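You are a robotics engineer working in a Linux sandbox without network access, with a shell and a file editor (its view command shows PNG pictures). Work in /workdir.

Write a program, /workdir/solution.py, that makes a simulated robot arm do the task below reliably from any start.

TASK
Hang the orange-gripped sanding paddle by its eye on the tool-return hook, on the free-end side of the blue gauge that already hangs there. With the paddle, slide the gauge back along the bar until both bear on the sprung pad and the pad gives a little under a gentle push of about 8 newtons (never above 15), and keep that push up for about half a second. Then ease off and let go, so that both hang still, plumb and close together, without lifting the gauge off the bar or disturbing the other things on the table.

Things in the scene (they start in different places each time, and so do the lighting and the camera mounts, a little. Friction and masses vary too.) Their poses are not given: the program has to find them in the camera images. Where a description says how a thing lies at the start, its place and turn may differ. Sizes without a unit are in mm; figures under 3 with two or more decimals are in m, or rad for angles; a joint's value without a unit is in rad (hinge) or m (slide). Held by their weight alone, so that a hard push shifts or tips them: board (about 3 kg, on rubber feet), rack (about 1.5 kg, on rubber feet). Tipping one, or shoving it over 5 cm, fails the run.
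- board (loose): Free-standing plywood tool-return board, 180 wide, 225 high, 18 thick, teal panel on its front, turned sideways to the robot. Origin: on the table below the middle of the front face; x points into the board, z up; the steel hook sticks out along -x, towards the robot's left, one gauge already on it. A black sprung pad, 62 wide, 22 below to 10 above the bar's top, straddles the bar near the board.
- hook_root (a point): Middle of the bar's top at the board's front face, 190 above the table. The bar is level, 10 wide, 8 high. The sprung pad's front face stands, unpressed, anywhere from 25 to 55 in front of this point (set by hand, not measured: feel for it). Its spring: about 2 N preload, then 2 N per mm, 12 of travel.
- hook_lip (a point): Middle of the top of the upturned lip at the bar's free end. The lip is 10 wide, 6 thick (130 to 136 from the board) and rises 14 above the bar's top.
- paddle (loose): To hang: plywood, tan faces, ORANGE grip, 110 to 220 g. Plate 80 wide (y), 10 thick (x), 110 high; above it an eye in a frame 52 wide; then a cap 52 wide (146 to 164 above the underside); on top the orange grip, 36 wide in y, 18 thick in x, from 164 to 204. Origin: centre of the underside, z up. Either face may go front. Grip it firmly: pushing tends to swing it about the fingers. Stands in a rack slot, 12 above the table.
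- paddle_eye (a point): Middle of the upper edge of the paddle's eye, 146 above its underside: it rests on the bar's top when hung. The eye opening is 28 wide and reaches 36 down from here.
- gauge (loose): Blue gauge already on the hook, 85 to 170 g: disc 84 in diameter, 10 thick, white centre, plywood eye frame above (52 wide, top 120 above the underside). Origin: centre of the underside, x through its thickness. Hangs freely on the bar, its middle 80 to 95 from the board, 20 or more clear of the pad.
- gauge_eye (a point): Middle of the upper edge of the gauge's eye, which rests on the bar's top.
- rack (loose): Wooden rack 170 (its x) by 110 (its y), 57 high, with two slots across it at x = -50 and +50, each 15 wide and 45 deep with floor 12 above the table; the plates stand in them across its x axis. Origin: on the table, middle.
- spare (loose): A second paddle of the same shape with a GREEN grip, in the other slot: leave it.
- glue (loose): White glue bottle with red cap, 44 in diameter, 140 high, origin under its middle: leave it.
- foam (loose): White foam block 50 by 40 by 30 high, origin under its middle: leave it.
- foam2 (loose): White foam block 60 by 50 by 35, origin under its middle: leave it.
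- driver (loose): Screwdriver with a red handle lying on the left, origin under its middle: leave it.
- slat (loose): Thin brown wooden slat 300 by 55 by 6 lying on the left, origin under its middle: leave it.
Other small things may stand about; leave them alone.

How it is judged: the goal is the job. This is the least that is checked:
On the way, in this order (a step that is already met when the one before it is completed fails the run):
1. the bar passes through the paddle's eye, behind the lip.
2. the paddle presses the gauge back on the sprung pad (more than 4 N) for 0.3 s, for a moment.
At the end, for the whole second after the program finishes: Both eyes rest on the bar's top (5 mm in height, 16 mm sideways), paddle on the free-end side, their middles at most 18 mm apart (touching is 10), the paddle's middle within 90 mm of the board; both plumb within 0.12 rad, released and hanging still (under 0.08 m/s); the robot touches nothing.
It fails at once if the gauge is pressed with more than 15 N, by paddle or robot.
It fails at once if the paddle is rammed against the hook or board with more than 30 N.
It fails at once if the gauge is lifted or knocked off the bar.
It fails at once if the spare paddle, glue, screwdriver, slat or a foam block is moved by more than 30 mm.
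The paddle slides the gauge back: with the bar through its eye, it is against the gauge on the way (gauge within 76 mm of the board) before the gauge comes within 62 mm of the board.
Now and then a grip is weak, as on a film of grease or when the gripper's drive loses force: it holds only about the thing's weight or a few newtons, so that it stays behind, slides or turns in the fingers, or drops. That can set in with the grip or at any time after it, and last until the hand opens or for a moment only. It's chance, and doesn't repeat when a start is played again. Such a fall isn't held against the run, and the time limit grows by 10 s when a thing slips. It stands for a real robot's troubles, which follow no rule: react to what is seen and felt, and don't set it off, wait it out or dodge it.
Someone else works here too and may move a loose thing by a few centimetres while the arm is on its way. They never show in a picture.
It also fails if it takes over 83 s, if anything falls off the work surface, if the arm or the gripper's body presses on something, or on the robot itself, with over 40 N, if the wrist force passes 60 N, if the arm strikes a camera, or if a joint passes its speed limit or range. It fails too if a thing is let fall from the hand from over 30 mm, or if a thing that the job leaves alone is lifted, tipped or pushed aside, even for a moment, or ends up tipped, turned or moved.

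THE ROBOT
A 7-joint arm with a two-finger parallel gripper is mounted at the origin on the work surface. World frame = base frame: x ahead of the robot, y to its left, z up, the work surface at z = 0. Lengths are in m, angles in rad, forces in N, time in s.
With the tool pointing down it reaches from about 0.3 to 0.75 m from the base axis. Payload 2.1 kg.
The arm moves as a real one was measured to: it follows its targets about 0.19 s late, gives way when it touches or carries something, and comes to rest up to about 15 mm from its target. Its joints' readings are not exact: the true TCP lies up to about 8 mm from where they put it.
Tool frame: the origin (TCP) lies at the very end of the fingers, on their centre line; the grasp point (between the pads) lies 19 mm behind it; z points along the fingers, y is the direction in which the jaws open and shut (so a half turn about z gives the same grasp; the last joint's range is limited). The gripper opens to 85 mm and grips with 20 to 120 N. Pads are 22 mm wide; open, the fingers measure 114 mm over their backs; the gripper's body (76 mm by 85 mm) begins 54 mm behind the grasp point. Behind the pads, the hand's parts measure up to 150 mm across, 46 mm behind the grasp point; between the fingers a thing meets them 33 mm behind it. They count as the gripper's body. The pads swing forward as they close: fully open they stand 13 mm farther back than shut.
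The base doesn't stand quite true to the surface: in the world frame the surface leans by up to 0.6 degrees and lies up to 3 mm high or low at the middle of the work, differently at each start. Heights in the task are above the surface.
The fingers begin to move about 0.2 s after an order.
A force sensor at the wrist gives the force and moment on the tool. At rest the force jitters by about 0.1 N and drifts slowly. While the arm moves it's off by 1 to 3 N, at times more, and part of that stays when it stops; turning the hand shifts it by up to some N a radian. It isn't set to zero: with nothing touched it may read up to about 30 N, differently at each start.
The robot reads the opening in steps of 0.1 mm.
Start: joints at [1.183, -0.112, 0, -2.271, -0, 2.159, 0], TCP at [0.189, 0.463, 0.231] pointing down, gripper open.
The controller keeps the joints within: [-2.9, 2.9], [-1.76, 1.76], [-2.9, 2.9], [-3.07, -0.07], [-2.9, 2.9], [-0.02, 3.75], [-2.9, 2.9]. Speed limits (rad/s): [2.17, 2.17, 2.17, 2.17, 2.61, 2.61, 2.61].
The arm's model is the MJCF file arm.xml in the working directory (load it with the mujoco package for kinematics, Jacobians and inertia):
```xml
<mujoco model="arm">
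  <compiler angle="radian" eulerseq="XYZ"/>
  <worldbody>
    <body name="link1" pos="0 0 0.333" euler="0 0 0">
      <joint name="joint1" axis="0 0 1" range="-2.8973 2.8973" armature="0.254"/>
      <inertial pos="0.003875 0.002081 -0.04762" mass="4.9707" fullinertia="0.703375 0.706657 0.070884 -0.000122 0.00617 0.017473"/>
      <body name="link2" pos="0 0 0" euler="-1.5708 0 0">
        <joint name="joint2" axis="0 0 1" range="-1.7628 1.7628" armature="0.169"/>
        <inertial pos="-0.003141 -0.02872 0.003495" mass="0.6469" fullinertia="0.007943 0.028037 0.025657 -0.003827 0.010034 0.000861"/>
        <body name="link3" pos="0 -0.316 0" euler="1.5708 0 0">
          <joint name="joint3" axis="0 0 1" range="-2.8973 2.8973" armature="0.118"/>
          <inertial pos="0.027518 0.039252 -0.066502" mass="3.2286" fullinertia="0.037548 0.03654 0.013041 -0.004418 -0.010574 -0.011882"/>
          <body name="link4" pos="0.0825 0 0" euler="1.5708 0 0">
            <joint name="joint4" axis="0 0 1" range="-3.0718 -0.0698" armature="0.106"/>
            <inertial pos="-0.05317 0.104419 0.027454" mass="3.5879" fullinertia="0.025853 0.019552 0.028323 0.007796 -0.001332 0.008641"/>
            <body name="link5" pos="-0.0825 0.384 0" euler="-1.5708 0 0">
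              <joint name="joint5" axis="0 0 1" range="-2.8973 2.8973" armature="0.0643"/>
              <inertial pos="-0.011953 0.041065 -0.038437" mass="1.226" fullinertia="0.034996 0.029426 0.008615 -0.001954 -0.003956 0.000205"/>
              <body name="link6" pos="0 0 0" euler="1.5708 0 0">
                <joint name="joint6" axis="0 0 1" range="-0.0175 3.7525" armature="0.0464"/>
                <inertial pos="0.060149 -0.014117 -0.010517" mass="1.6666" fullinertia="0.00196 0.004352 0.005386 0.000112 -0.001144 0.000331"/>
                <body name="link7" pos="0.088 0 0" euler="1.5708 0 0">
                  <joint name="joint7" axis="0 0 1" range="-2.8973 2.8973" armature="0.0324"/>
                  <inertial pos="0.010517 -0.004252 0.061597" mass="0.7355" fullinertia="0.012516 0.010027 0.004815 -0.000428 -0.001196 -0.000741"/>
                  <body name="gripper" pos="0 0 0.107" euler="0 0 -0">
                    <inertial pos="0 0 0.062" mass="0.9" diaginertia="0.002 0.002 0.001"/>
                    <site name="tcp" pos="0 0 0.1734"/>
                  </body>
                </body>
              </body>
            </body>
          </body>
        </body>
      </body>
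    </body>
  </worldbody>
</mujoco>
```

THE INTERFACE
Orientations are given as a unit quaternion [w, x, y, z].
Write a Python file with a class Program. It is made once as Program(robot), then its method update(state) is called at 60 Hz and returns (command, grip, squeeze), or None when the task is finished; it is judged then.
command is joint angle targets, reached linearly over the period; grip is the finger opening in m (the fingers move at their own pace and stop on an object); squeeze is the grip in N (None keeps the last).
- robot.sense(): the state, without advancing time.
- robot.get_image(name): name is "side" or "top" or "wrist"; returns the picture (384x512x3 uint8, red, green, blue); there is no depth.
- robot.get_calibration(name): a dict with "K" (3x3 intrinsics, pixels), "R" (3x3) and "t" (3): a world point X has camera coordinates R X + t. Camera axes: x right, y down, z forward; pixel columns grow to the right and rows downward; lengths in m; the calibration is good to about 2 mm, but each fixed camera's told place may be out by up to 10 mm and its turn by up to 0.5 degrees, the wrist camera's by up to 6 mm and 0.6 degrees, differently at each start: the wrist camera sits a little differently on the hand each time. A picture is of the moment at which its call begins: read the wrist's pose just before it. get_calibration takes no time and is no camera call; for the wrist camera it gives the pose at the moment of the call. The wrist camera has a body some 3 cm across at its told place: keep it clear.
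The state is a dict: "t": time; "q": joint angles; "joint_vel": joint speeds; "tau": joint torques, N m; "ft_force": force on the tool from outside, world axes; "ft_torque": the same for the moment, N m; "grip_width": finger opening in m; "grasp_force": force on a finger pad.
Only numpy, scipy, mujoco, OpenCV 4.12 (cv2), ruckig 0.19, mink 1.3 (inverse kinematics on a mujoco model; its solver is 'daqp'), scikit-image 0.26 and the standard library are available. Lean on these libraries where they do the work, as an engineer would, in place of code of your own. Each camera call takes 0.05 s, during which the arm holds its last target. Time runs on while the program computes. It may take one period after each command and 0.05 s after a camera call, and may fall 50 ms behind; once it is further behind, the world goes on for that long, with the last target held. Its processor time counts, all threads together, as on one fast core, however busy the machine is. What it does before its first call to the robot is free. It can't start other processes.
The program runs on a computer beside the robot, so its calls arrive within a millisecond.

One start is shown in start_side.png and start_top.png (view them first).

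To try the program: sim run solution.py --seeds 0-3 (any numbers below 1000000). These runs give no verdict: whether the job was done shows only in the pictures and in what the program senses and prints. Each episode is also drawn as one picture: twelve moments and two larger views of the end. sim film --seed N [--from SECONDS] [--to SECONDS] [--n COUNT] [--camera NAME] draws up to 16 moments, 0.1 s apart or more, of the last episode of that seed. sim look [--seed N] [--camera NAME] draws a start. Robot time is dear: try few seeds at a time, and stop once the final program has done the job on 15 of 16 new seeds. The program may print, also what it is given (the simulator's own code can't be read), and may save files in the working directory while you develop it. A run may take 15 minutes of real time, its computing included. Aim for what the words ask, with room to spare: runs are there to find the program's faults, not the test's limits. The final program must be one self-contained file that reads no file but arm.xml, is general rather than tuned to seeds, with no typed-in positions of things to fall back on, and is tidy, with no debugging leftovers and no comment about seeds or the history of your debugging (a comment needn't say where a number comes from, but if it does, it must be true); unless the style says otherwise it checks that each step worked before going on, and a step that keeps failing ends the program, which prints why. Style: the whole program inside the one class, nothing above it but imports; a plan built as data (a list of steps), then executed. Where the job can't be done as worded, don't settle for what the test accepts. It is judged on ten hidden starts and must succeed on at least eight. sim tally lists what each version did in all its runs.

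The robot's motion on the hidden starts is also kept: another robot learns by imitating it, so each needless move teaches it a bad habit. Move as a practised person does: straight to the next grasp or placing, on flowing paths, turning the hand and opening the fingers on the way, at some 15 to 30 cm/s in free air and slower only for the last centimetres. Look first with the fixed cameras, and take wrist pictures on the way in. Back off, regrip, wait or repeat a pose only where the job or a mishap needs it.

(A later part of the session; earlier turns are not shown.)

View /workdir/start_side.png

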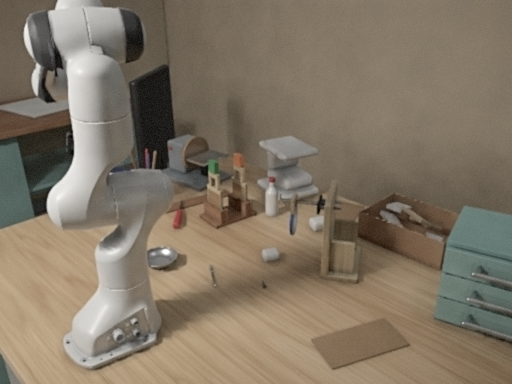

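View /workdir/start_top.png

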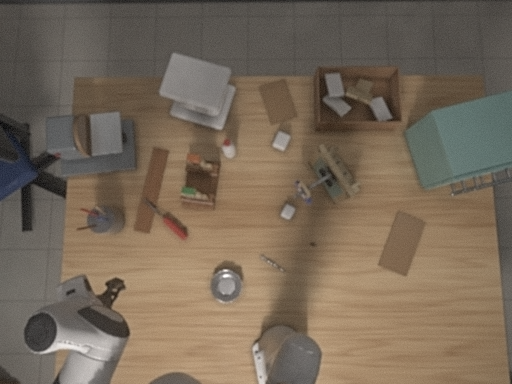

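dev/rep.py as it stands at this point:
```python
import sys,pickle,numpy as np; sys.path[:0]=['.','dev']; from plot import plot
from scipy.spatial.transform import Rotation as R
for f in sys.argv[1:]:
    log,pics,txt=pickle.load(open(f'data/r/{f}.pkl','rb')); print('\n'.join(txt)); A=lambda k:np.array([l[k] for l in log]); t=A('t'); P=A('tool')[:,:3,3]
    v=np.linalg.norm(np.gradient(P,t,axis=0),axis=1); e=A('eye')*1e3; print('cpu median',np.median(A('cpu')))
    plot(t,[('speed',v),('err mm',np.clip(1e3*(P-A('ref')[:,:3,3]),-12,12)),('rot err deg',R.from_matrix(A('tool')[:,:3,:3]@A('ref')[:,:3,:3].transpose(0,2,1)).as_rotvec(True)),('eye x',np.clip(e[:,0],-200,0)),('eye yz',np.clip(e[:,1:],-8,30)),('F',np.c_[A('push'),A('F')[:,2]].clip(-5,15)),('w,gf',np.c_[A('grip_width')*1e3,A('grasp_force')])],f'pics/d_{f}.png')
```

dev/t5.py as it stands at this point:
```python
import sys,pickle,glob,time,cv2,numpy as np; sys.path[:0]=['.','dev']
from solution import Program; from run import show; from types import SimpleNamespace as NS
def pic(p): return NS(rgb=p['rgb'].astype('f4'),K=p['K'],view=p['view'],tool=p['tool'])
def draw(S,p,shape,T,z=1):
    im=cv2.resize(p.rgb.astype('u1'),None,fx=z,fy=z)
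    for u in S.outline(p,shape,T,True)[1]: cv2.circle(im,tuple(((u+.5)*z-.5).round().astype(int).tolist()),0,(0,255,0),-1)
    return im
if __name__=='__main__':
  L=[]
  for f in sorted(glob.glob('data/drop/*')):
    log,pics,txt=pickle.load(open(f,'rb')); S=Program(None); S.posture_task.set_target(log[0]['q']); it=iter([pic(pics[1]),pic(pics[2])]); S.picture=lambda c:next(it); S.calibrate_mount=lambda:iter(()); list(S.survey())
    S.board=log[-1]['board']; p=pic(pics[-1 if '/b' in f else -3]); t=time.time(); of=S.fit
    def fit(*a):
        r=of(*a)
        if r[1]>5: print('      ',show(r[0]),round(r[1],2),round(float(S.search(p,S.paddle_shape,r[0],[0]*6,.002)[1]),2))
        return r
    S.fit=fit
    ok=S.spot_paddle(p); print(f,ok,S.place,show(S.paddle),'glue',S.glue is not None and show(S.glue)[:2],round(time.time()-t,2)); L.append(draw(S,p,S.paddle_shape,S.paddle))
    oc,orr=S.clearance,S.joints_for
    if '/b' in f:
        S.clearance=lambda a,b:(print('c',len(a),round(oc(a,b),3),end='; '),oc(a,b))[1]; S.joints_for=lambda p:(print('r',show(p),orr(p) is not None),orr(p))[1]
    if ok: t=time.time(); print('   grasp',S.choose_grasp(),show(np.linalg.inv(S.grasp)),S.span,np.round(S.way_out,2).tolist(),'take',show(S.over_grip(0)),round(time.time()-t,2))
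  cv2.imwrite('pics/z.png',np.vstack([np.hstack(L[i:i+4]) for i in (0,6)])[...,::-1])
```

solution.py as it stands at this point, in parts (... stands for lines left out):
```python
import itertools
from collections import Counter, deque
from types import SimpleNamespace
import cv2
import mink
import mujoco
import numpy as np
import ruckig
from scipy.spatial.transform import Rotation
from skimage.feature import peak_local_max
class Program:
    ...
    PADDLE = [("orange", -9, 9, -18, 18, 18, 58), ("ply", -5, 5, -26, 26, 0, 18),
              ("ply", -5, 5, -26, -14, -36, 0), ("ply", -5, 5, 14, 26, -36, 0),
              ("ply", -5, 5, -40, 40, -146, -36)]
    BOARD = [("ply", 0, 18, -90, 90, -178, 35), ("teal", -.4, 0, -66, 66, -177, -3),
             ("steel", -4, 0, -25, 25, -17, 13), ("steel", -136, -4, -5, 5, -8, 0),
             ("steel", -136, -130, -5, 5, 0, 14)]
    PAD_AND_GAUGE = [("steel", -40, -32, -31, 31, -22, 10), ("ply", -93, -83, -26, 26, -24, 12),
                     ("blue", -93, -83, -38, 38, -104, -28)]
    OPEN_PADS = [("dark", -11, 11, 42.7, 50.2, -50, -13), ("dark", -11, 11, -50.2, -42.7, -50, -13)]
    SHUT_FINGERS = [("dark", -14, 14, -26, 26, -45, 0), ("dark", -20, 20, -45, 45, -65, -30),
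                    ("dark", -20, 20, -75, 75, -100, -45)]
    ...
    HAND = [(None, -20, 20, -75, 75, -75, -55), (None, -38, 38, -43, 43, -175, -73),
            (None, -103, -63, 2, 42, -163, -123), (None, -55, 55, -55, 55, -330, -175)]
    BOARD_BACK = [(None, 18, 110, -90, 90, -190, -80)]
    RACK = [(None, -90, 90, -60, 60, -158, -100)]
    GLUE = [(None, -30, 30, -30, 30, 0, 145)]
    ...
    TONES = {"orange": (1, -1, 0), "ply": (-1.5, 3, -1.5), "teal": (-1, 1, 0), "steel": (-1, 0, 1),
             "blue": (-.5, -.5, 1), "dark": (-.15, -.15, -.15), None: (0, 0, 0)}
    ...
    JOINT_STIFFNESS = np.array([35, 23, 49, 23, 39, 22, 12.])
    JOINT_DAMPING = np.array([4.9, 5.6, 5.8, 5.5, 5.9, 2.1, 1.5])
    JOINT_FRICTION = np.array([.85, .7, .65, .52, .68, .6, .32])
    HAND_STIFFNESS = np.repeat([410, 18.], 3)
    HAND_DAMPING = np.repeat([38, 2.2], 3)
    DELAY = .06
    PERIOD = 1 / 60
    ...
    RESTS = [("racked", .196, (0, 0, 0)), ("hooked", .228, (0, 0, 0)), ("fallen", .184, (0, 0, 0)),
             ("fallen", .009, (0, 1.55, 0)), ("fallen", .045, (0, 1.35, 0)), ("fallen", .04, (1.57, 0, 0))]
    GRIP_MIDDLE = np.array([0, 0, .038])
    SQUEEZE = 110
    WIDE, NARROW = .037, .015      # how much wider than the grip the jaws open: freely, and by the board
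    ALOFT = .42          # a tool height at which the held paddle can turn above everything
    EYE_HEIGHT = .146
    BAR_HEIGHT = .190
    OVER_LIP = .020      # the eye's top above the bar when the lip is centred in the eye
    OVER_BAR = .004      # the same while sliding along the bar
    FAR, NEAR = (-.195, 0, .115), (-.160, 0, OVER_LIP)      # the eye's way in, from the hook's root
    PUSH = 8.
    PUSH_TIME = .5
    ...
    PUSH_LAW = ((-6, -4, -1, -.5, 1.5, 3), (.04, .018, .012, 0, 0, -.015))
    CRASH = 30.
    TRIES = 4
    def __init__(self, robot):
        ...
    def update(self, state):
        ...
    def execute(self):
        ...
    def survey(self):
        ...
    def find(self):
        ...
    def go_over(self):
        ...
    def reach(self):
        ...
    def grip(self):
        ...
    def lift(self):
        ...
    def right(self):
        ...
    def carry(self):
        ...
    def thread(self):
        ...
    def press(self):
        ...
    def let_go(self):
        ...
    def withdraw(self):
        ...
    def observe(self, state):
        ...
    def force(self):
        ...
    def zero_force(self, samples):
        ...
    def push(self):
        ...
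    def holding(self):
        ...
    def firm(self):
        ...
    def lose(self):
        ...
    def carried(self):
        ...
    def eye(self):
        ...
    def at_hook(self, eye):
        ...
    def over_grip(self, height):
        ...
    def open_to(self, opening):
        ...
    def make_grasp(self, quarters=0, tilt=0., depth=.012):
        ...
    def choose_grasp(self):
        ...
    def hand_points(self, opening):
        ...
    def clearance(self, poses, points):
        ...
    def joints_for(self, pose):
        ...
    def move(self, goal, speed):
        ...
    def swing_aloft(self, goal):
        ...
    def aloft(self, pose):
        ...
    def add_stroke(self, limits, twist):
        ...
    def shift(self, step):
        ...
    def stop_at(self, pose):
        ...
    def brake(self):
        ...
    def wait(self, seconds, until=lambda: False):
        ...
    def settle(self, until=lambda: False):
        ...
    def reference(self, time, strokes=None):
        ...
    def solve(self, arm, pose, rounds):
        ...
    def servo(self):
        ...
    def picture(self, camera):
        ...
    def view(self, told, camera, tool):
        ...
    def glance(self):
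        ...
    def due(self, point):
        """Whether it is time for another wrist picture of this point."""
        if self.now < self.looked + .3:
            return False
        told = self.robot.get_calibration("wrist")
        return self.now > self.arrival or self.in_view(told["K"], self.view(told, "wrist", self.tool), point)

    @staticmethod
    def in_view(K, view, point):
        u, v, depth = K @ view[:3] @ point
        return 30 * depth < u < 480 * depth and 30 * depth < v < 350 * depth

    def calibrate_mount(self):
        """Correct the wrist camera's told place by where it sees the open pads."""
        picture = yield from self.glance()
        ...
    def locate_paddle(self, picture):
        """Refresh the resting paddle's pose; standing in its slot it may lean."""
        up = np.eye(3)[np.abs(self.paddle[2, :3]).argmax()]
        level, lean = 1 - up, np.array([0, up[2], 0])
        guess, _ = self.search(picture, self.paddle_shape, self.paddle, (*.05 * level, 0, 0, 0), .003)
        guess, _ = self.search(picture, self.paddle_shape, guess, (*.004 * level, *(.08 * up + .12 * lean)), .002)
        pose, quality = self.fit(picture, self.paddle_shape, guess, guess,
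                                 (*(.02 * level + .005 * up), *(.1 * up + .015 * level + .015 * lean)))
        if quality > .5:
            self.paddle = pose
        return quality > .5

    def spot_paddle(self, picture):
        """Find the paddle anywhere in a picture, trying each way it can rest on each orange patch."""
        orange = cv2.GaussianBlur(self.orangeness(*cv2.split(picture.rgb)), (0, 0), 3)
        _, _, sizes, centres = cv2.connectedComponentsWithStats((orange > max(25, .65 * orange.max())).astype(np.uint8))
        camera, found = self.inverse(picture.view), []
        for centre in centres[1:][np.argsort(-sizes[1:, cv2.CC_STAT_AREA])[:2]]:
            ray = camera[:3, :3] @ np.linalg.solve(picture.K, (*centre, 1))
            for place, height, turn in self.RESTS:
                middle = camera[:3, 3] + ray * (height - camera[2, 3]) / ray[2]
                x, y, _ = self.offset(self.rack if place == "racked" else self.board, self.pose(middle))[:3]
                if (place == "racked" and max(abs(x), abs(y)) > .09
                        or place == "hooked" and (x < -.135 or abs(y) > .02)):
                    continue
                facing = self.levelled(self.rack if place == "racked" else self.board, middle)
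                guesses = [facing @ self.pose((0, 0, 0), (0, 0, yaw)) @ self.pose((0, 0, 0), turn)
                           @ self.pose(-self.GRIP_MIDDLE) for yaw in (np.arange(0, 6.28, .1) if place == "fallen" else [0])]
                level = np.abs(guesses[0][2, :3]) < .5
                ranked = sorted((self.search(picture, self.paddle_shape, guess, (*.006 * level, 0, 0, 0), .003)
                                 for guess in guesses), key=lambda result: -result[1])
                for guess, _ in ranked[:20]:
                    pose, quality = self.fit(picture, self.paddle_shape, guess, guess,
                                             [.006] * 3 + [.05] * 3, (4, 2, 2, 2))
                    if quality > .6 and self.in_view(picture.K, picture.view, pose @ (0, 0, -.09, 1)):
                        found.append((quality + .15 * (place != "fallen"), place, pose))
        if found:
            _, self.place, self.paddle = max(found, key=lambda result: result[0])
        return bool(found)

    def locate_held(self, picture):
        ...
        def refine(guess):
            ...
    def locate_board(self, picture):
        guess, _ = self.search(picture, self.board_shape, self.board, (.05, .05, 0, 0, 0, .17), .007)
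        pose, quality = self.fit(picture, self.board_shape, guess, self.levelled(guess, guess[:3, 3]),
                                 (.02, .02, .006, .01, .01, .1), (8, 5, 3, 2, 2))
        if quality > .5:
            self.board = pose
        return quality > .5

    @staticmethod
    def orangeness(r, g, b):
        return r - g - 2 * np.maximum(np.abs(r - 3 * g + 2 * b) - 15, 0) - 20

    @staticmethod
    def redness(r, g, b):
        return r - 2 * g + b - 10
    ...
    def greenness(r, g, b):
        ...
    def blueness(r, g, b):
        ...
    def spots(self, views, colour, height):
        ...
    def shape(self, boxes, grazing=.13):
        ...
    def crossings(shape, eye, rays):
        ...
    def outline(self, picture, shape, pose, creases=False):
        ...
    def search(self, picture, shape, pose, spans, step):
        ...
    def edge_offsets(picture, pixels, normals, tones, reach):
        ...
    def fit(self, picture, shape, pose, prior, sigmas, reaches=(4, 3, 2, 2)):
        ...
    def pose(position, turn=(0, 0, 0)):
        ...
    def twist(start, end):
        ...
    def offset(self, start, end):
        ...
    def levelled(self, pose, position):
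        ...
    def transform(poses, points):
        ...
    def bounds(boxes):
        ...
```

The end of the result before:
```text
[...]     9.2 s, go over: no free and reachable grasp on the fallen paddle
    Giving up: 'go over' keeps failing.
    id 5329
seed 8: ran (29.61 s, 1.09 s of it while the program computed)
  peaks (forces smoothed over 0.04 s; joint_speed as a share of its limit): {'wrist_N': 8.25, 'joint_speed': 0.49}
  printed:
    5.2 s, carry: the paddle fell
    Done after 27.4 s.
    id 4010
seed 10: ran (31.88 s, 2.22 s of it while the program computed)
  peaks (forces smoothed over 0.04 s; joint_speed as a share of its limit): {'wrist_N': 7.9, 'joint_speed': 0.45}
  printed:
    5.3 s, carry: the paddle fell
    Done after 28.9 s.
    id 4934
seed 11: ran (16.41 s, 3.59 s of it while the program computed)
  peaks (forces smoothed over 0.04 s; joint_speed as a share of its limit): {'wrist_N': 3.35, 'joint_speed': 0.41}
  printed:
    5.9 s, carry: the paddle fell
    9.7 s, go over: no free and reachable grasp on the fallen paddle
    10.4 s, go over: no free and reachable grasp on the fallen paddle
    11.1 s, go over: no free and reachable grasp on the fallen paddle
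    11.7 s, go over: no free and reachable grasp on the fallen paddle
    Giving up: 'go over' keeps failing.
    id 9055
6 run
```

```bash
cd /workdir; rm data/drop/*; for i in 7634 8156 5329 9055; do cp data/r/$i.pkl data/drop/b$i.pkl; done; sed -i 's/for i in (0,6)/for i in (0,)/' dev/t5.py; OMP_NUM_THREADS=1 python dev/t5.py | cut -c1-400; python dev/rep.py 7634 | sed -n 8,18p
```

View /workdir/pics/z.png

View /workdir/pics/film_44_10.png

```text
data/drop/b5329.pkl True fallen [501.3, -94.0, 12.3, 43.4, 89.3, -71.9] glue [704.0, 156.0] 0.91
c 8 0.0; c 8 0.0; c 8 0.0; c 8 0.0; c 8 0.0;    grasp False [0.0, -0.0, 26.0, 180.0, 0.0, 90.0] 0.018 [] take [490.2, -117.5, 12.5, -90.5, -0.5, -25.4] 0.06
data/drop/b7634.pkl True fallen [497.0, 104.4, 45.8, 2.0, 72.9, 105.1] glue [692.0, 28.0] 0.94
c 8 0.0; c 8 0.0; c 8 0.0; c 8 0.0; c 8 0.0; c 8 0.0; c 8 0.0; c 8 0.0; c 8 0.0; c 8 0.0; c 8 0.0; c 8 0.0;    grasp False [0.0, -0.0, 26.0, 180.0, 0.0, 90.0] 0.018 [] take [491.4, 128.6, 53.5, -107.1, -0.6, -166.8] 0.1
data/drop/b8156.pkl True fallen [561.1, -75.7, 9.8, 19.9, 85.7, -68.3] glue [692.0, 116.0] 1.78
c 8 0.0; c 8 0.0; c 8 0.0; c 8 0.0; c 8 0.0; c 8 0.0; c 8 0.0; c 8 0.0;    grasp False [0.0, -0.0, 26.0, 180.0, 0.0, 90.0] 0.018 [] take [561.9, -101.6, 11.7, -94.1, -1.5, 1.9] 0.07
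data/drop/b9055.pkl True fallen [272.1, -180.8, 30.8, -4.7, 77.8, 179.3] glue [672.0, 176.0] 0.76
c 8 0.21; c 6 0.012; r [239.7, -182.9, 27.7, -178.9, -22.8, 3.4] False
c 8 0.195; c 6 0.013; r [237.1, -183.1, 27.0, -179.0, -9.8, 3.7] False
c 8 0.213; c 6 0.018; r [235.8, -183.3, 36.9, -178.9, -22.8, 3.4] False
c 8 0.215; c 6 0.022; r [234.3, -183.5, 40.6, -178.9, -22.8, 3.4] False
c 8 0.198; c 6 0.017; r [235.4, -183.4, 36.8, -179.0, -9.8, 3.7] False
c 8 0.208; c 6 0.013; r [243.9, -182.7, 30.7, -178.5, -47.8, 2.8] False
c 8 0.199; c 6 0.018; r [234.7, -183.5, 40.7, -179.0, -9.8, 3.7] False
c 8 0.159; c 6 0.002; c 8 0.215; c 6 0.022; r [236.6, -183.3, 37.4, -178.5, -47.8, 2.8] False
c 8 0.218; c 6 0.026; r [233.6, -183.5, 40.1, -178.5, -47.8, 2.8] False
c 8 0.158; c 6 0.005; r [235.0, -183.4, 36.8, -179.0, 2.2, 3.9] False
c 8 0.159; c 6 0.009; r [235.2, -183.5, 40.8, -179.0, 2.2, 3.9] False
   grasp False [0.0, -0.0, 26.0, 180.0, 0.0, 90.0] 0.018 [] take [246.8, -182.6, 36.2, -102.2, 1.0, -86.2] 0.24
3.22 STEP lift
3.78    held   True [0.75] [1.2, -0.2, 28.1, -179.8, -0.1, 90.0] 3ms
4.82    -> the grip is weak or the paddle slipped
4.82 STEP reach
4.88    paddle True [0.78] [525.9, 190.0, 158.2, 0.5, -1.4, -12.4] 19ms
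5.18 STEP grip
5.65 STEP lift
6.12    held   True [0.72] [0.2, -0.1, 26.5, 179.9, -0.1, 90.0] 2ms
6.45 STEP carry
7.28    held   True [0.71] [0.9, -0.6, 27.3, 179.7, -0.1, 90.0] 6ms
7.28    board  True [0.64] [585.3, -178.2, 184.3, 0.8, -0.6, -69.7] 31ms
```

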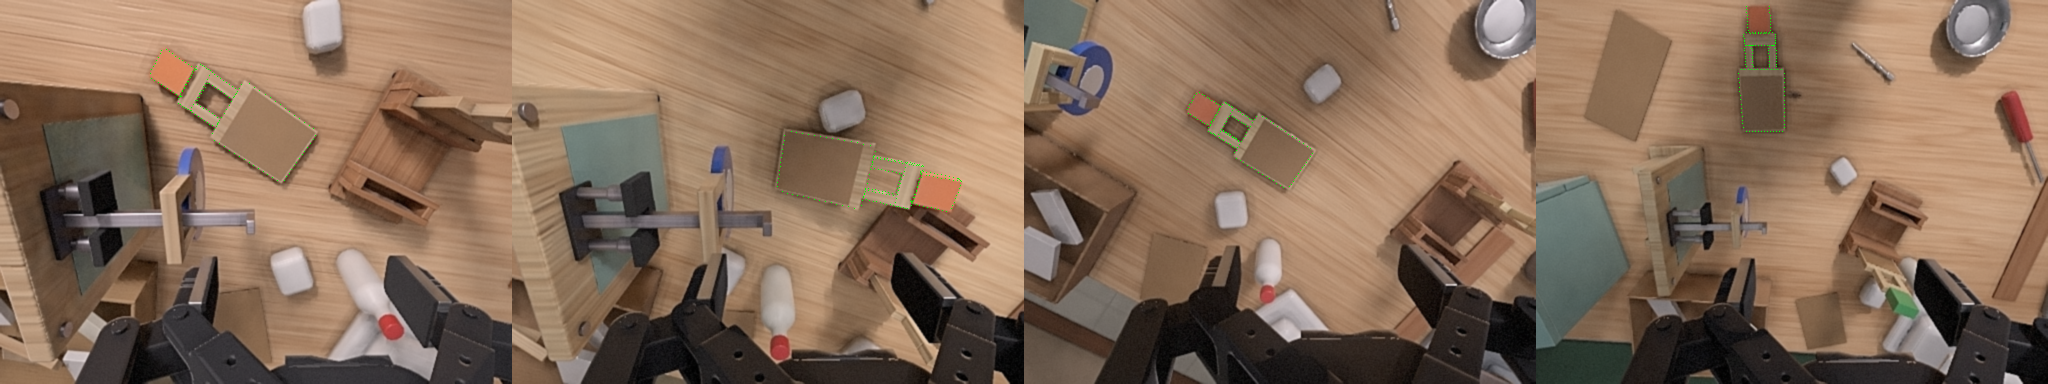

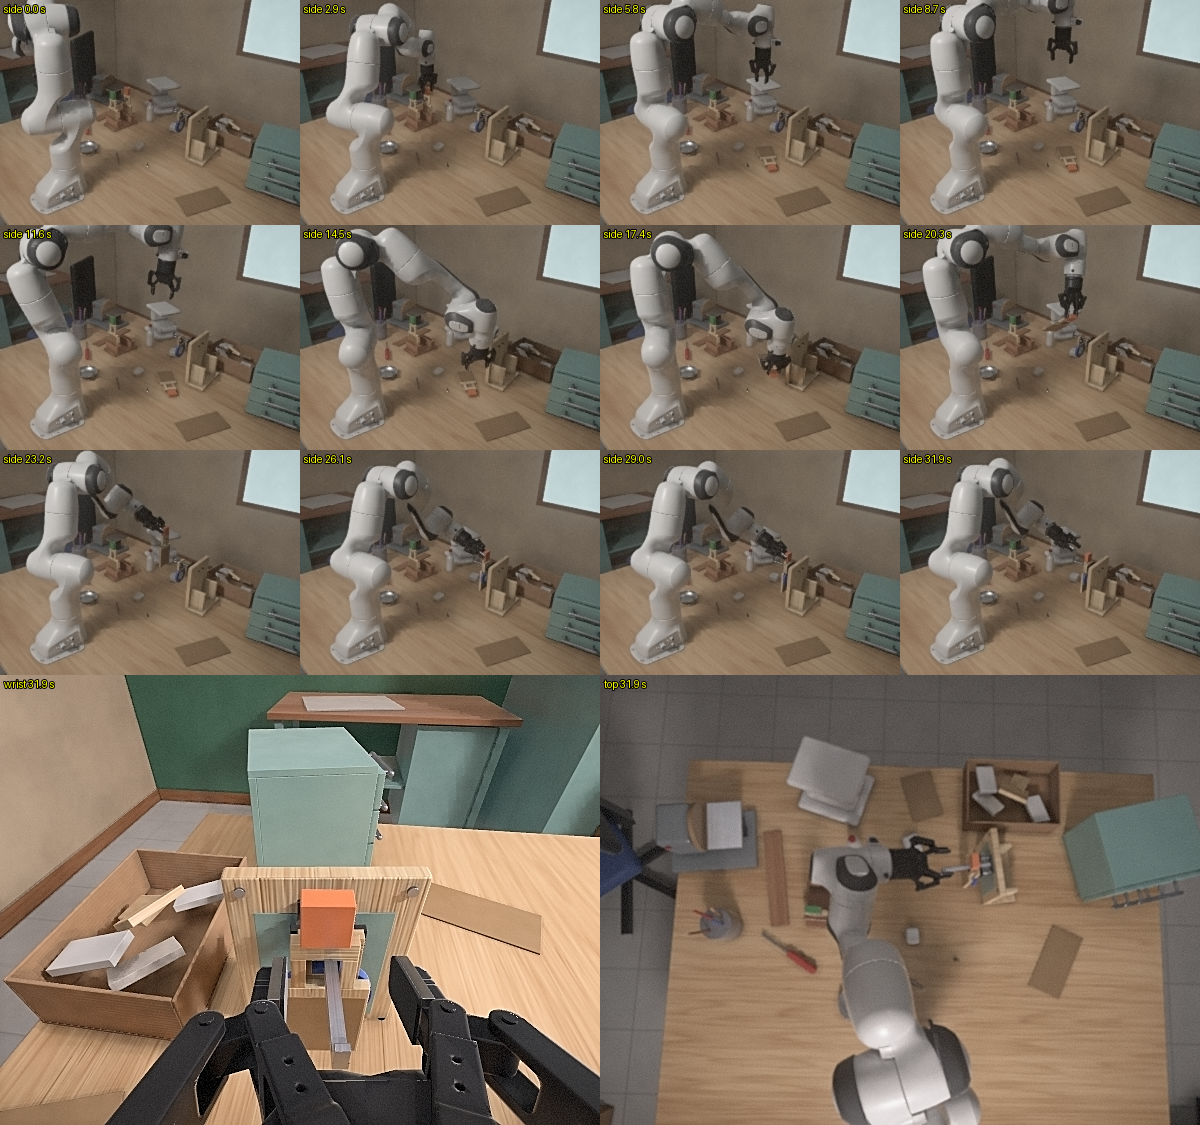

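```bash
cd /workdir; cat > dev/t6.py <<'E'
import sys,pickle,glob,numpy as np; sys.path[:0]=['.','dev']
from solution import Program; from t5 import pic
np.set_printoptions(precision=0,suppress=True)
for f in sorted(glob.glob('data/r/*')):
    log,pics,txt=pickle.load(open(f,'rb')); S=Program(None); V=[pic(pics[1]),pic(pics[2])]; it=iter(V); S.picture=lambda c:next(it); S.calibrate_mount=lambda:iter(()); list(S.survey())
    B=[T for p in pics if p['stage']=='carry' for n,T,q in p['fits'] if n=='board' and q>.6]; P=[T for p in pics if p['stage']=='reach' for n,T,q in p['fits'] if q>.5][:5]
    if not B: continue
    g=S.spots(V,S.blueness,.124); G=S.levelled(S.board,(*g[0][1],.19))@S.pose((.088,0,0)); o=lambda a,b:S.offset(a,b)[[0,1,5]]*(1e3,1e3,57.3)
    print(f[7:-4],'board',o(B[0],S.board),o(B[0],G),'drift',o(B[0],B[-1]),'blue',[int(a) for a,_ in g],'paddle',o(P[0],S.paddle),o(P[0],P[-1]))
E
OMP_NUM_THREADS=1 python dev/t6.py
```

```text
4010 board [ 2. -6. 14.] [  4. -15.  14.] drift [-0.  3.  0.] blue [32, 12] paddle [-3. -4.  0.] [ -58. -115.  162.]
4934 board [-10.  -8.   8.] [-18. -29.   8.] drift [-7.  2.  0.] blue [34, 13, 9] paddle [-11.   8.   0.] [-128. -466.  -95.]
5329 board [-3. -6.  8.] [  0. -26.   8.] drift [-2. -2. -0.] blue [37, 9] paddle [-8. -4. -1.] [-3.  1.  0.]
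5611 board [-10.   7.   4.] [ -9. -13.   4.] drift [-1.  2. -0.] blue [35] paddle [ 1.  9. -1.] [-2.  0. -1.]
6918 board [-5. -1.  5.] [ -4. -21.   5.] drift [-2. -3. -1.] blue [42, 8] paddle [-7.  3. -1.] [-3.  0.  0.]
7512 board [-21.  -1.  11.] [-17. -21.  11.] drift [ 0.  0. -0.] blue [38, 11] paddle [-9.  6.  3.] [-2.  2.  1.]
7634 board [-12.  -4.   8.] [-14. -25.   8.] drift [-5. -2. -0.] blue [26, 14] paddle [-11.  -5.   0.] [-1. -1. -1.]
8826 board [-15.   0.   2.] [-19. -20.   2.] drift [-6. -2. -0.] blue [36, 11, 9] paddle [-13.  12.  -4.] [-4. -1. -6.]
9055 board [-15. -16.   0.] [-15. -36.   0.] drift [-1.  2.  0.] blue [30] paddle [-16.  -1.   3.] [-1.  1.  0.]
9469 board [-31.   2.   9.] [-18. -16.   9.] drift [-2.  0.  0.] blue [29, 11] paddle [-11.   1.   0.] [-1. -1.  1.]
```

```bash
cd /workdir; python - <<'E'
s=open('solution.py').read()
def between(a,b,new):
    global s
    i=s.index(a); j=s.index(b,i); s=s[:i]+new+s[j:]
between("        guess, _ = self.search(picture, self.paddle_shape, self.paddle, (*.05","    def spot_paddle",'''        for span, step in (.04, .003), (.09, .005):
            guess, _ = self.search(picture, self.paddle_shape, self.paddle, (*span * level, 0, 0, 0), step)
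            guess, _ = self.search(picture, self.paddle_shape, guess, (*.004 * level, *(.08 * up + .12 * lean)), .002)
            pose, quality = self.fit(picture, self.paddle_shape, guess, guess,
                                     (*(.02 * level + .005 * up), *(.1 * up + .015 * level + .015 * lean)))
            if quality > .5:
                self.paddle = pose
                return True
        return False

''')
between("        guess, _ = self.search(picture, self.board_shape, self.board,","    @staticmethod\n    def orangeness",'''        """Refresh the board's pose, searching wider if it is not about where it was."""
        for span, turn, step in (.04, .17, .007), (.085, .35, .01):
            guess, _ = self.search(picture, self.board_shape, self.board, (span, span, 0, 0, 0, turn), step)
            pose, quality = self.fit(picture, self.board_shape, guess, self.levelled(guess, guess[:3, 3]),
                                     (.02, .02, .006, .01, .01, .1), (8, 5, 3, 2, 2))
            if quality > .55:
                self.board = pose
                return True
        return False

''')
open('solution.py','w').write(s)
E
cat solution.py | sed -n 1,420p; sim run dev/run.py --seeds 100-107 | grep -v drawn
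```

```text
import itertools
from collections import Counter, deque
from types import SimpleNamespace

import cv2
import mink
import mujoco
import numpy as np
import ruckig
from scipy.spatial.transform import Rotation
from skimage.feature import peak_local_max


class Program:
    """Hangs the orange paddle on the hook and presses the gauge home with it.

    Poses are 4x4 matrices. The paddle's frame sits at the top of its eye and the
    board's at the hook's root, so that a hung paddle has the board's axes.
    """

    # Parts as boxes in mm: colour, x range, y range, z range.
    PADDLE = [("orange", -9, 9, -18, 18, 18, 58), ("ply", -5, 5, -26, 26, 0, 18),
              ("ply", -5, 5, -26, -14, -36, 0), ("ply", -5, 5, 14, 26, -36, 0),
              ("ply", -5, 5, -40, 40, -146, -36)]
    BOARD = [("ply", 0, 18, -90, 90, -178, 35), ("teal", -.4, 0, -66, 66, -177, -3),
             ("steel", -4, 0, -25, 25, -17, 13), ("steel", -136, -4, -5, 5, -8, 0),
             ("steel", -136, -130, -5, 5, 0, 14)]
    PAD_AND_GAUGE = [("steel", -40, -32, -31, 31, -22, 10), ("ply", -93, -83, -26, 26, -24, 12),
                     ("blue", -93, -83, -38, 38, -104, -28)]
    OPEN_PADS = [("dark", -11, 11, 42.7, 50.2, -50, -13), ("dark", -11, 11, -50.2, -42.7, -50, -13)]
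    SHUT_FINGERS = [("dark", -14, 14, -26, 26, -45, 0), ("dark", -20, 20, -45, 45, -65, -30),
                    ("dark", -20, 20, -75, 75, -100, -45)]
    # Rough bounds for collision checks: knuckles, body, camera and wrist; the things around.
    HAND = [(None, -20, 20, -75, 75, -75, -55), (None, -38, 38, -43, 43, -175, -73),
            (None, -103, -63, 2, 42, -163, -123), (None, -55, 55, -55, 55, -330, -175)]
    BOARD_BACK = [(None, 18, 110, -90, 90, -190, -80)]
    RACK = [(None, -90, 90, -60, 60, -158, -100)]
    GLUE = [(None, -30, 30, -30, 30, 0, 145)]
    # RGB weights that read higher on each material than on what surrounds it.
    TONES = {"orange": (1, -1, 0), "ply": (-1.5, 3, -1.5), "teal": (-1, 1, 0), "steel": (-1, 0, 1),
             "blue": (-.5, -.5, 1), "dark": (-.15, -.15, -.15), None: (0, 0, 0)}

    # The arm as a spring-damper with friction, fitted to recorded motion.
    JOINT_STIFFNESS = np.array([35, 23, 49, 23, 39, 22, 12.])
    JOINT_DAMPING = np.array([4.9, 5.6, 5.8, 5.5, 5.9, 2.1, 1.5])
    JOINT_FRICTION = np.array([.85, .7, .65, .52, .68, .6, .32])
    HAND_STIFFNESS = np.repeat([410, 18.], 3)
    HAND_DAMPING = np.repeat([38, 2.2], 3)
    DELAY = .06
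    PERIOD = 1 / 60

    # How the paddle can come to rest: the height of its grip's middle, and its turn from upright.
    RESTS = [("racked", .196, (0, 0, 0)), ("hooked", .228, (0, 0, 0)), ("fallen", .184, (0, 0, 0)),
             ("fallen", .009, (0, 1.55, 0)), ("fallen", .045, (0, 1.35, 0)), ("fallen", .04, (1.57, 0, 0))]
    GRIP_MIDDLE = np.array([0, 0, .038])
    SQUEEZE = 110
    WIDE, NARROW = .037, .015      # how much wider than the grip the jaws open: freely, and by the board
    ALOFT = .42          # a tool height at which the held paddle can turn above everything
    EYE_HEIGHT = .146
    BAR_HEIGHT = .190
    OVER_LIP = .020      # the eye's top above the bar when the lip is centred in the eye
    OVER_BAR = .004      # the same while sliding along the bar
    FAR, NEAR = (-.195, 0, .115), (-.160, 0, OVER_LIP)      # the eye's way in, from the hook's root
    PUSH = 8.
    PUSH_TIME = .5
    # Sliding speed against the force's excess over PUSH.
    PUSH_LAW = ((-6, -4, -1, -.5, 1.5, 3), (.04, .018, .012, 0, 0, -.015))
    CRASH = 30.
    TRIES = 4

    def __init__(self, robot):
        cv2.setNumThreads(1)
        self.robot = robot
        self.model = mujoco.MjModel.from_xml_path("arm.xml")
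        self.model.joint("joint4").range[1] = -.5      # never straighten the elbow
        self.measured = mink.Configuration(self.model)
        self.planned = mink.Configuration(self.model)
        self.tool_task = mink.FrameTask("tcp", "site", position_cost=1, orientation_cost=.3)
        self.posture_task = mink.PostureTask(self.model, cost=[0, 0, .02, 0, 0, 0, 0])
        self.paddle_shape = self.shape(self.PADDLE)
        self.board_shape = self.shape(self.BOARD)
        self.finger_shape = self.shape(self.SHUT_FINGERS)

        self.state, self.now = None, 0.
        self.mount = np.eye(4)
        self.paddle = self.spare = self.rack = self.glue = self.board = self.held = None
        self.grasp, self.span = self.make_grasp()
        self.way_out = []
        self.forces = deque(maxlen=60)
        self.force_zero = np.zeros(3)
        self.trim = np.zeros(6)
        self.drag = np.zeros(7)
        self.soft_axis = np.zeros(3)
        self.lead = 0.
        self.looked = 0.
        self.opening = .085

        self.place = "racked"
        self.pressed = False

        # A step runs if the paddle is in one of its places. It returns None, or what went wrong;
        # the plan then resumes at the step's fallback, or at "find" if the paddle is lost.
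        steps = [
            ("survey",   self.survey,   "racked",               "survey"),
            ("find",     self.find,     "lost",                 "find"),
            ("go over",  self.go_over,  "fallen",               "find"),
            ("reach",    self.reach,    "racked fallen hooked", "reach"),
            ("grip",     self.grip,     "racked fallen hooked", "reach"),
            ("lift",     self.lift,     "racked",               "reach"),
            ("right",    self.right,    "fallen",               "reach"),
            ("carry",    self.carry,    "held",                 "carry"),
            ("thread",   self.thread,   "held",                 "carry"),
            ("press",    self.press,    "hooked",               "let go"),
            ("let go",   self.let_go,   "hooked",               "reach"),
            ("withdraw", self.withdraw, "hooked",               "reach"),
        ]
        self.plan = [dict(zip(("name", "run", "places", "fallback"), step)) for step in steps]
        self.job = self.execute()

    def update(self, state):
        self.observe(state)
        if len(self.forces) == 1:
            self.zero_force(1)
        if np.linalg.norm(self.force()) > self.CRASH:
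            print("Giving up: the hand has run into something.")
            return None
        if next(self.job, "finished") == "finished":
            return None
        return self.servo(), self.opening, self.SQUEEZE

    def execute(self):
        self.planned.update(self.state["q"])
        self.posture_task.set_target(self.state["q"])
        self.stop_at(self.tool)
        self.commanded = self.now
        names = [step["name"] for step in self.plan]
        failures = Counter()
        index = 0
        while index < len(self.plan):
            step = self.plan[index]
            trouble = (yield from step["run"]()) if self.place in step["places"].split() else None
            if trouble is None:
                index += 1
                continue
            failures[step["name"]] += 1
            print(f"{self.now:.1f} s, {step['name']}: {trouble}")
            if failures[step["name"]] >= self.TRIES:
                print(f"Giving up: '{step['name']}' keeps failing.")
                self.brake()
                yield from self.settle()
                return
            index = names.index("find" if self.place == "lost" else step["fallback"])
        print(f"Done after {self.now:.1f} s.")

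    # ------------------------------------------------------------------ steps

    def survey(self):
        """Find both grips and the board with the fixed cameras."""
        yield from self.calibrate_mount()
        views = [self.picture("top"), self.picture("side")]
        grip_height = .012 + .190
        pairs = [(a + b, orange, green)
                 for a, orange in self.spots(views, self.orangeness, grip_height)
                 for b, green in self.spots(views, self.greenness, grip_height)
                 if .075 < np.linalg.norm(orange - green) < .125]
        if not pairs:
            return "no orange grip beside a green one"
        _, orange, green = max(pairs, key=lambda pair: pair[0])
        across = (orange - green) * np.sign(orange[0] - green[0])
        turn = (0, 0, np.arctan2(across[1], across[0]))
        self.paddle = self.pose((*orange, .012 + self.EYE_HEIGHT), turn)
        self.spare = self.pose((*green, .012 + self.EYE_HEIGHT), turn)

        self.rack = (self.paddle + self.spare) / 2
        caps = self.spots(views, self.redness, .133)
        self.glue = self.pose((*caps[0][1], 0)) if caps else None

        gauges = self.spots(views, self.blueness, self.BAR_HEIGHT - .066)
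        if not gauges:
            return "no blue gauge in sight"
        laden = self.shape(self.BOARD + self.PAD_AND_GAUGE)
        guesses = [self.pose((*gauges[0][1], self.BAR_HEIGHT), (0, 0, yaw)) @ self.pose((.088, 0, 0))
                   for yaw in np.radians(np.arange(-140, -20, 6))]
        self.board, score = max((self.search(views[0], laden, guess, (.02, .02, 0, 0, 0, 0), .005)
                                 for guess in guesses), key=lambda found: found[1])
        if score < .06:
            return "no board behind the gauge"

    def find(self):
        """Look for a lost paddle: from here, then from higher up."""
        yield from self.open_to(.085)
        yield from self.wait(.6)
        spot = self.paddle[:2, 3]
        for back in (None, .08, .22, -.1):
            if back is not None:
                yield from self.swing_aloft(self.levelled(self.board, (*spot, self.ALOFT))
                                            @ self.pose((0, -back, 0)) @ self.inverse(self.make_grasp()[0]))
            yield from self.settle()
            if self.spot_paddle((yield from self.glance())):
                self.grasp, self.span = self.make_grasp()
                return
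        return "the paddle is nowhere to be seen"

    def go_over(self):
        """Choose how to take the fallen paddle, and turn the hand to suit above it."""
        if not self.choose_grasp():
            self.place = "lost"
            return "no free and reachable grasp on the fallen paddle"
        self.opening = self.span + self.WIDE
        over = self.over_grip(.1)
        yield from self.swing_aloft(over)
        self.move(over, .2)
        yield from self.wait(self.arrival - self.now - .3)

    def reach(self):
        """Fly to the grip, steering by wrist pictures, and come down around it."""
        slack = self.NARROW if self.place == "hooked" else self.WIDE
        self.opening = self.span + slack
        height, seen = .075, False
        if np.linalg.norm(self.offset(self.over_grip(0), self.tool)[:3]) < .06:
            seen = self.locate_paddle((yield from self.glance()))
            if seen and (np.abs(self.offset(self.over_grip(0), self.tool)[:2]) < (.012, slack / 2 - .002)).all():
                height = 0
        if height:
            rise = max(0, self.over_grip(height)[2, 3] - self.goal[2, 3])
            self.move(self.pose((0, 0, rise)) @ self.goal, .15)
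            yield from self.settle(lambda: self.tool[2, 3] > self.over_grip(.04)[2, 3])
        self.move(self.over_grip(height), .28 if height else .1)
        while True:
            yield
            gap = self.offset(self.over_grip(0), self.tool)
            aside, above = np.linalg.norm(gap[:2]), -gap[2]
            if above > .012 and self.due(self.paddle @ (*self.GRIP_MIDDLE, 1)):
                seen = self.locate_paddle((yield from self.glance()))
                self.move(self.over_grip(height), .15)
            if height and seen and aside < (.045 if self.place == "racked" else .01) and above > .055:
                height = 0
                self.move(self.over_grip(0), .13)
            if not height and aside < .002 and abs(above) < .006:
                return
            if self.now > self.arrival + 1.2:
                self.place = "lost"
                return "could not get to the grip" if seen else "the paddle is not where it was"

    def grip(self):
        """Close on the grip."""
        self.opening = 0
        yield from self.wait(1, self.firm)
        self.held = self.grasp.copy()
        self.held[[0, 2], 3] = (self.inverse(self.tool) @ self.paddle)[[0, 2], 3]
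        self.zero_force(20)
        if not self.firm():
            yield from self.open_to(self.span + self.NARROW)
            return "no firm hold on the grip"

    def lift(self):
        """Draw the paddle out of its slot; if it does not come along, put it back."""
        grasped, floor = self.held, self.carried()[2, 3]
        self.move(self.goal @ self.pose((0, 0, -.045)), .11)
        yield from self.wait(1, lambda: self.carried()[2, 3] > floor + .007 or not self.firm())
        if (self.firm() and self.locate_held((yield from self.glance()))
                and np.linalg.norm(self.offset(grasped, self.held)[:3]) < .005):
            self.move(self.goal @ self.pose((0, 0, -.105)), .2)
            yield from self.wait(1, lambda: self.carried()[2, 3] > floor + .055 or not self.firm())
            if self.firm():
                self.place = "held"
                return
        self.brake()
        yield from self.settle()
        if self.holding() and self.locate_held((yield from self.glance())):
            self.zero_force(4)
            self.move(self.goal @ self.pose((0, 0, max(0, self.carried()[2, 3] - floor))), .06)
            yield from self.settle(lambda: self.force()[2] > 4 or not self.holding())
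            self.stop_at(self.tool)
        yield from self.open_to(self.span + self.WIDE)
        return "the grip is weak or the paddle slipped"

    def right(self):
        """Raise the fallen paddle clear of things and turn it upright in front of the hook."""
        for step in self.way_out:
            self.move(self.pose(step) @ self.goal, .15)
            yield from self.wait(self.arrival - self.now - .2, lambda: not self.holding())
        if self.holding():
            yield from self.swing_aloft(self.at_hook(self.FAR))
        if not self.holding():
            return self.lose()
        self.place = "held"

    def carry(self):
        """Swing the paddle round to the hook and line its eye up with the lip."""
        far, near = np.array(self.FAR), np.array(self.NEAR)
        route = np.linspace(self.carried()[:2, 3], (self.board @ (*far, 1))[:2], 30)
        spare = (np.outer([-.026, 0, .026], self.spare[:2, 1]) + self.spare[:2, 3])[:, None]
        if np.linalg.norm(route - spare, axis=2).min() < .06:
            far[2] += .075
            self.move(self.pose((0, 0, max(0, self.at_hook(far)[2, 3] - self.goal[2, 3]))) @ self.goal, .2)
            yield from self.settle(lambda: self.carried()[2, 3] > .14 + self.EYE_HEIGHT)
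        aim, seen = far, False
        self.move(self.at_hook(aim), .27)
        while True:
            yield
            if not self.holding():
                return self.lose()
            if self.due(self.board @ (-.03, 0, 0, 1)):
                picture = yield from self.glance()
                seen = self.locate_held(picture) & self.locate_board(picture)
                self.move(self.at_hook(aim), .15)
            miss = self.offset(self.board @ self.pose(aim), self.carried())
            if aim is far and seen and np.linalg.norm(miss[:2]) < .07:
                aim = near
                self.move(self.at_hook(aim), .17)
            elif aim is near and seen and (np.abs(miss) < (.012, .003, .012, .05, .05, .05)).all():
                return
            if self.now > self.arrival + 1.5:
                return "could not line up with the hook" if seen else "hook or paddle not recognised"

    def thread(self):
        """Pass the eye over the lip."""
        self.move(self.at_hook((-.117, 0, self.OVER_LIP)), .06)
        self.zero_force(30)
        while (eye := self.eye())[0] < -.123:
            yield
            if not self.holding():
                return self.lose()
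            astray = -.146 < eye[0] < -.14 and np.abs(eye[1:] - (0, self.OVER_LIP)).max() > .005
            if astray or self.push() > 5 or self.now > self.arrival + 1:
                self.stop_at(self.tool)
                self.move(self.at_hook((-.175, *self.eye()[1:])), .08)
                yield from self.settle()
                return "the eye did not pass the lip"
        self.zero_force(30)
        self.place = "hooked"

    def press(self):
        """Slide the gauge back, lean on the pad with the set force, and ease off."""
        along = self.offset(self.board, self.goal @ self.held)[0]
        self.move(self.at_hook((along, 0, self.OVER_BAR)), .045)
        self.soft_axis = self.board[:3, 0]
        start = last = self.now
        speed, held_for, trouble = 0., 0., None
        while held_for < self.PUSH_TIME and not trouble:
            yield
            dt, last = self.now - last, self.now
            push, along = self.push(), self.eye()[0]
            speed = min(speed + .25 * dt, np.interp(push - self.PUSH, *self.PUSH_LAW))
            self.shift(self.soft_axis * speed * dt)
            held_for = held_for + dt if -.8 < push - self.PUSH < 2 else 0
            if not self.firm():
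                trouble = "the grip went weak"
            elif along < -.078 and push > 6:
                trouble = "something jams short of the pad"
            elif along > -.030 or self.now > start + 7:
                trouble = "the pad was not felt"
        # The pad has given 1 mm for each 2 N above its preload; back off by that and a little more.
        give = max(0, push - 2) / 2000 + .0015
        self.move(self.at_hook((along - give, 0, self.OVER_BAR)), .05)
        yield from self.settle()
        self.soft_axis = np.zeros(3)
        self.pressed = not trouble
        return trouble

    def let_go(self):
        """Lower the eye until it rests on the bar, and open the fingers."""
        if self.holding():
            self.zero_force(6)
            self.move(self.pose((0, 0, -self.OVER_BAR - .005)) @ self.goal, .013)
            yield from self.settle(lambda: self.force()[2] > .8)
        self.stop_at(self.tool)
        self.paddle = self.board @ self.pose((self.eye()[0], 0, 0))
        yield from self.open_to(self.span + self.NARROW)
        if not self.pressed:
            return "taking a new grip to press again"

    def withdraw(self):
        """Rise clear and check that the paddle hangs where it was left."""
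        left = self.paddle
        self.move(self.goal @ self.pose((0, 0, -.07)), .15)
        yield from self.settle()
        for _ in range(3):
            seen = self.locate_paddle((yield from self.glance()))
            if seen and (np.abs(self.offset(left, self.paddle)[:5]) < (.006, .008, .008, .08, .08)).all():
                return
            yield from self.wait(.4)
        self.pressed = False
        return "the paddle does not hang plumb against the gauge"

    # ------------------------------------------------------------------- hand

    def observe(self, state):
        # The motion's clock waits out long pauses for thought, so that the target never leaps.
        self.now += min(state["t"] - self.state["t"], .1) if self.state else 0
        self.state = state
        self.measured.update(state["q"])
        self.tool = self.measured.get_transform_frame_to_world("tcp", "site").as_matrix()
        self.forces.append(state["ft_force"])

    def force(self):
        return np.mean(list(self.forces)[-5:], axis=0) - self.force_zero

    def zero_force(self, samples):
        self.force_zero = np.mean(list(self.forces)[-samples:], axis=0)

    def push(self):
        return -self.force() @ self.board[:3, 0]

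    def holding(self):
        return self.state["grip_width"] > .012

    def firm(self):
        return self.holding() and self.state["grasp_force"] > self.SQUEEZE / 2

    def lose(self):
        self.brake()
        self.paddle, self.place = self.carried(), "lost"
        return "the paddle fell"

    def carried(self):
        return self.tool @ self.held

    def eye(self):
seed 100: ran (14.45 s, 0.23 s of it while the program computed)
  peaks (forces smoothed over 0.04 s; joint_speed as a share of its limit): {'wrist_N': 7.72, 'joint_speed': 0.4}
  printed:
    Done after 13.1 s.
    id 5596
seed 101: ran (13.77 s, 0.08 s of it while the program computed)
  peaks (forces smoothed over 0.04 s; joint_speed as a share of its limit): {'wrist_N': 7.76, 'joint_speed': 0.39}
  printed:
    Done after 12.5 s.
    id 8352
seed 102: ran (23.82 s, 3.08 s of it while the program computed)
  peaks (forces smoothed over 0.04 s; joint_speed as a share of its limit): {'wrist_N': 2.7, 'joint_speed': 0.4}
  printed:
    13.4 s, carry: hook or paddle not recognised
    22.2 s, carry: hook or paddle not recognised
    22.2 s, carry: hook or paddle not recognised
    22.2 s, carry: hook or paddle not recognised
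    Giving up: 'carry' keeps failing.
    id 7596
seed 103: ran (14.17 s, 0.16 s of it while the program computed)
  peaks (forces smoothed over 0.04 s; joint_speed as a share of its limit): {'wrist_N': 7.52, 'joint_speed': 0.31}
  printed:
    Done after 12.8 s.
    id 8691
seed 104: ran (7.52 s, 0.1 s of it while the program computed)
  peaks (forces smoothed over 0.04 s; joint_speed as a share of its limit): {'wrist_N': 43.71, 'joint_speed': 0.61}
  printed:
    Giving up: the hand has run into something.
    id 6243
seed 105: ran (14.72 s, 0.15 s of it while the program computed)
  peaks (forces smoothed over 0.04 s; joint_speed as a share of its limit): {'wrist_N': 7.48, 'joint_speed': 0.28}
  printed:
    Done after 13.4 s.
    id 9567
seed 106: ran (14.27 s, 0.15 s of it while the program computed)
  peaks (forces smoothed over 0.04 s; joint_speed as a share of its limit): {'wrist_N': 7.66, 'joint_speed': 0.51}
  printed:
    Done after 13.0 s.
    id 9222
seed 107: ran (14.23 s, 0.08 s of it while the program computed)
  peaks (forces smoothed over 0.04 s; joint_speed as a share of its limit): {'wrist_N': 8.01, 'joint_speed': 0.31}
  printed:
    Done after 12.9 s.
    id 5130
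8 run
```

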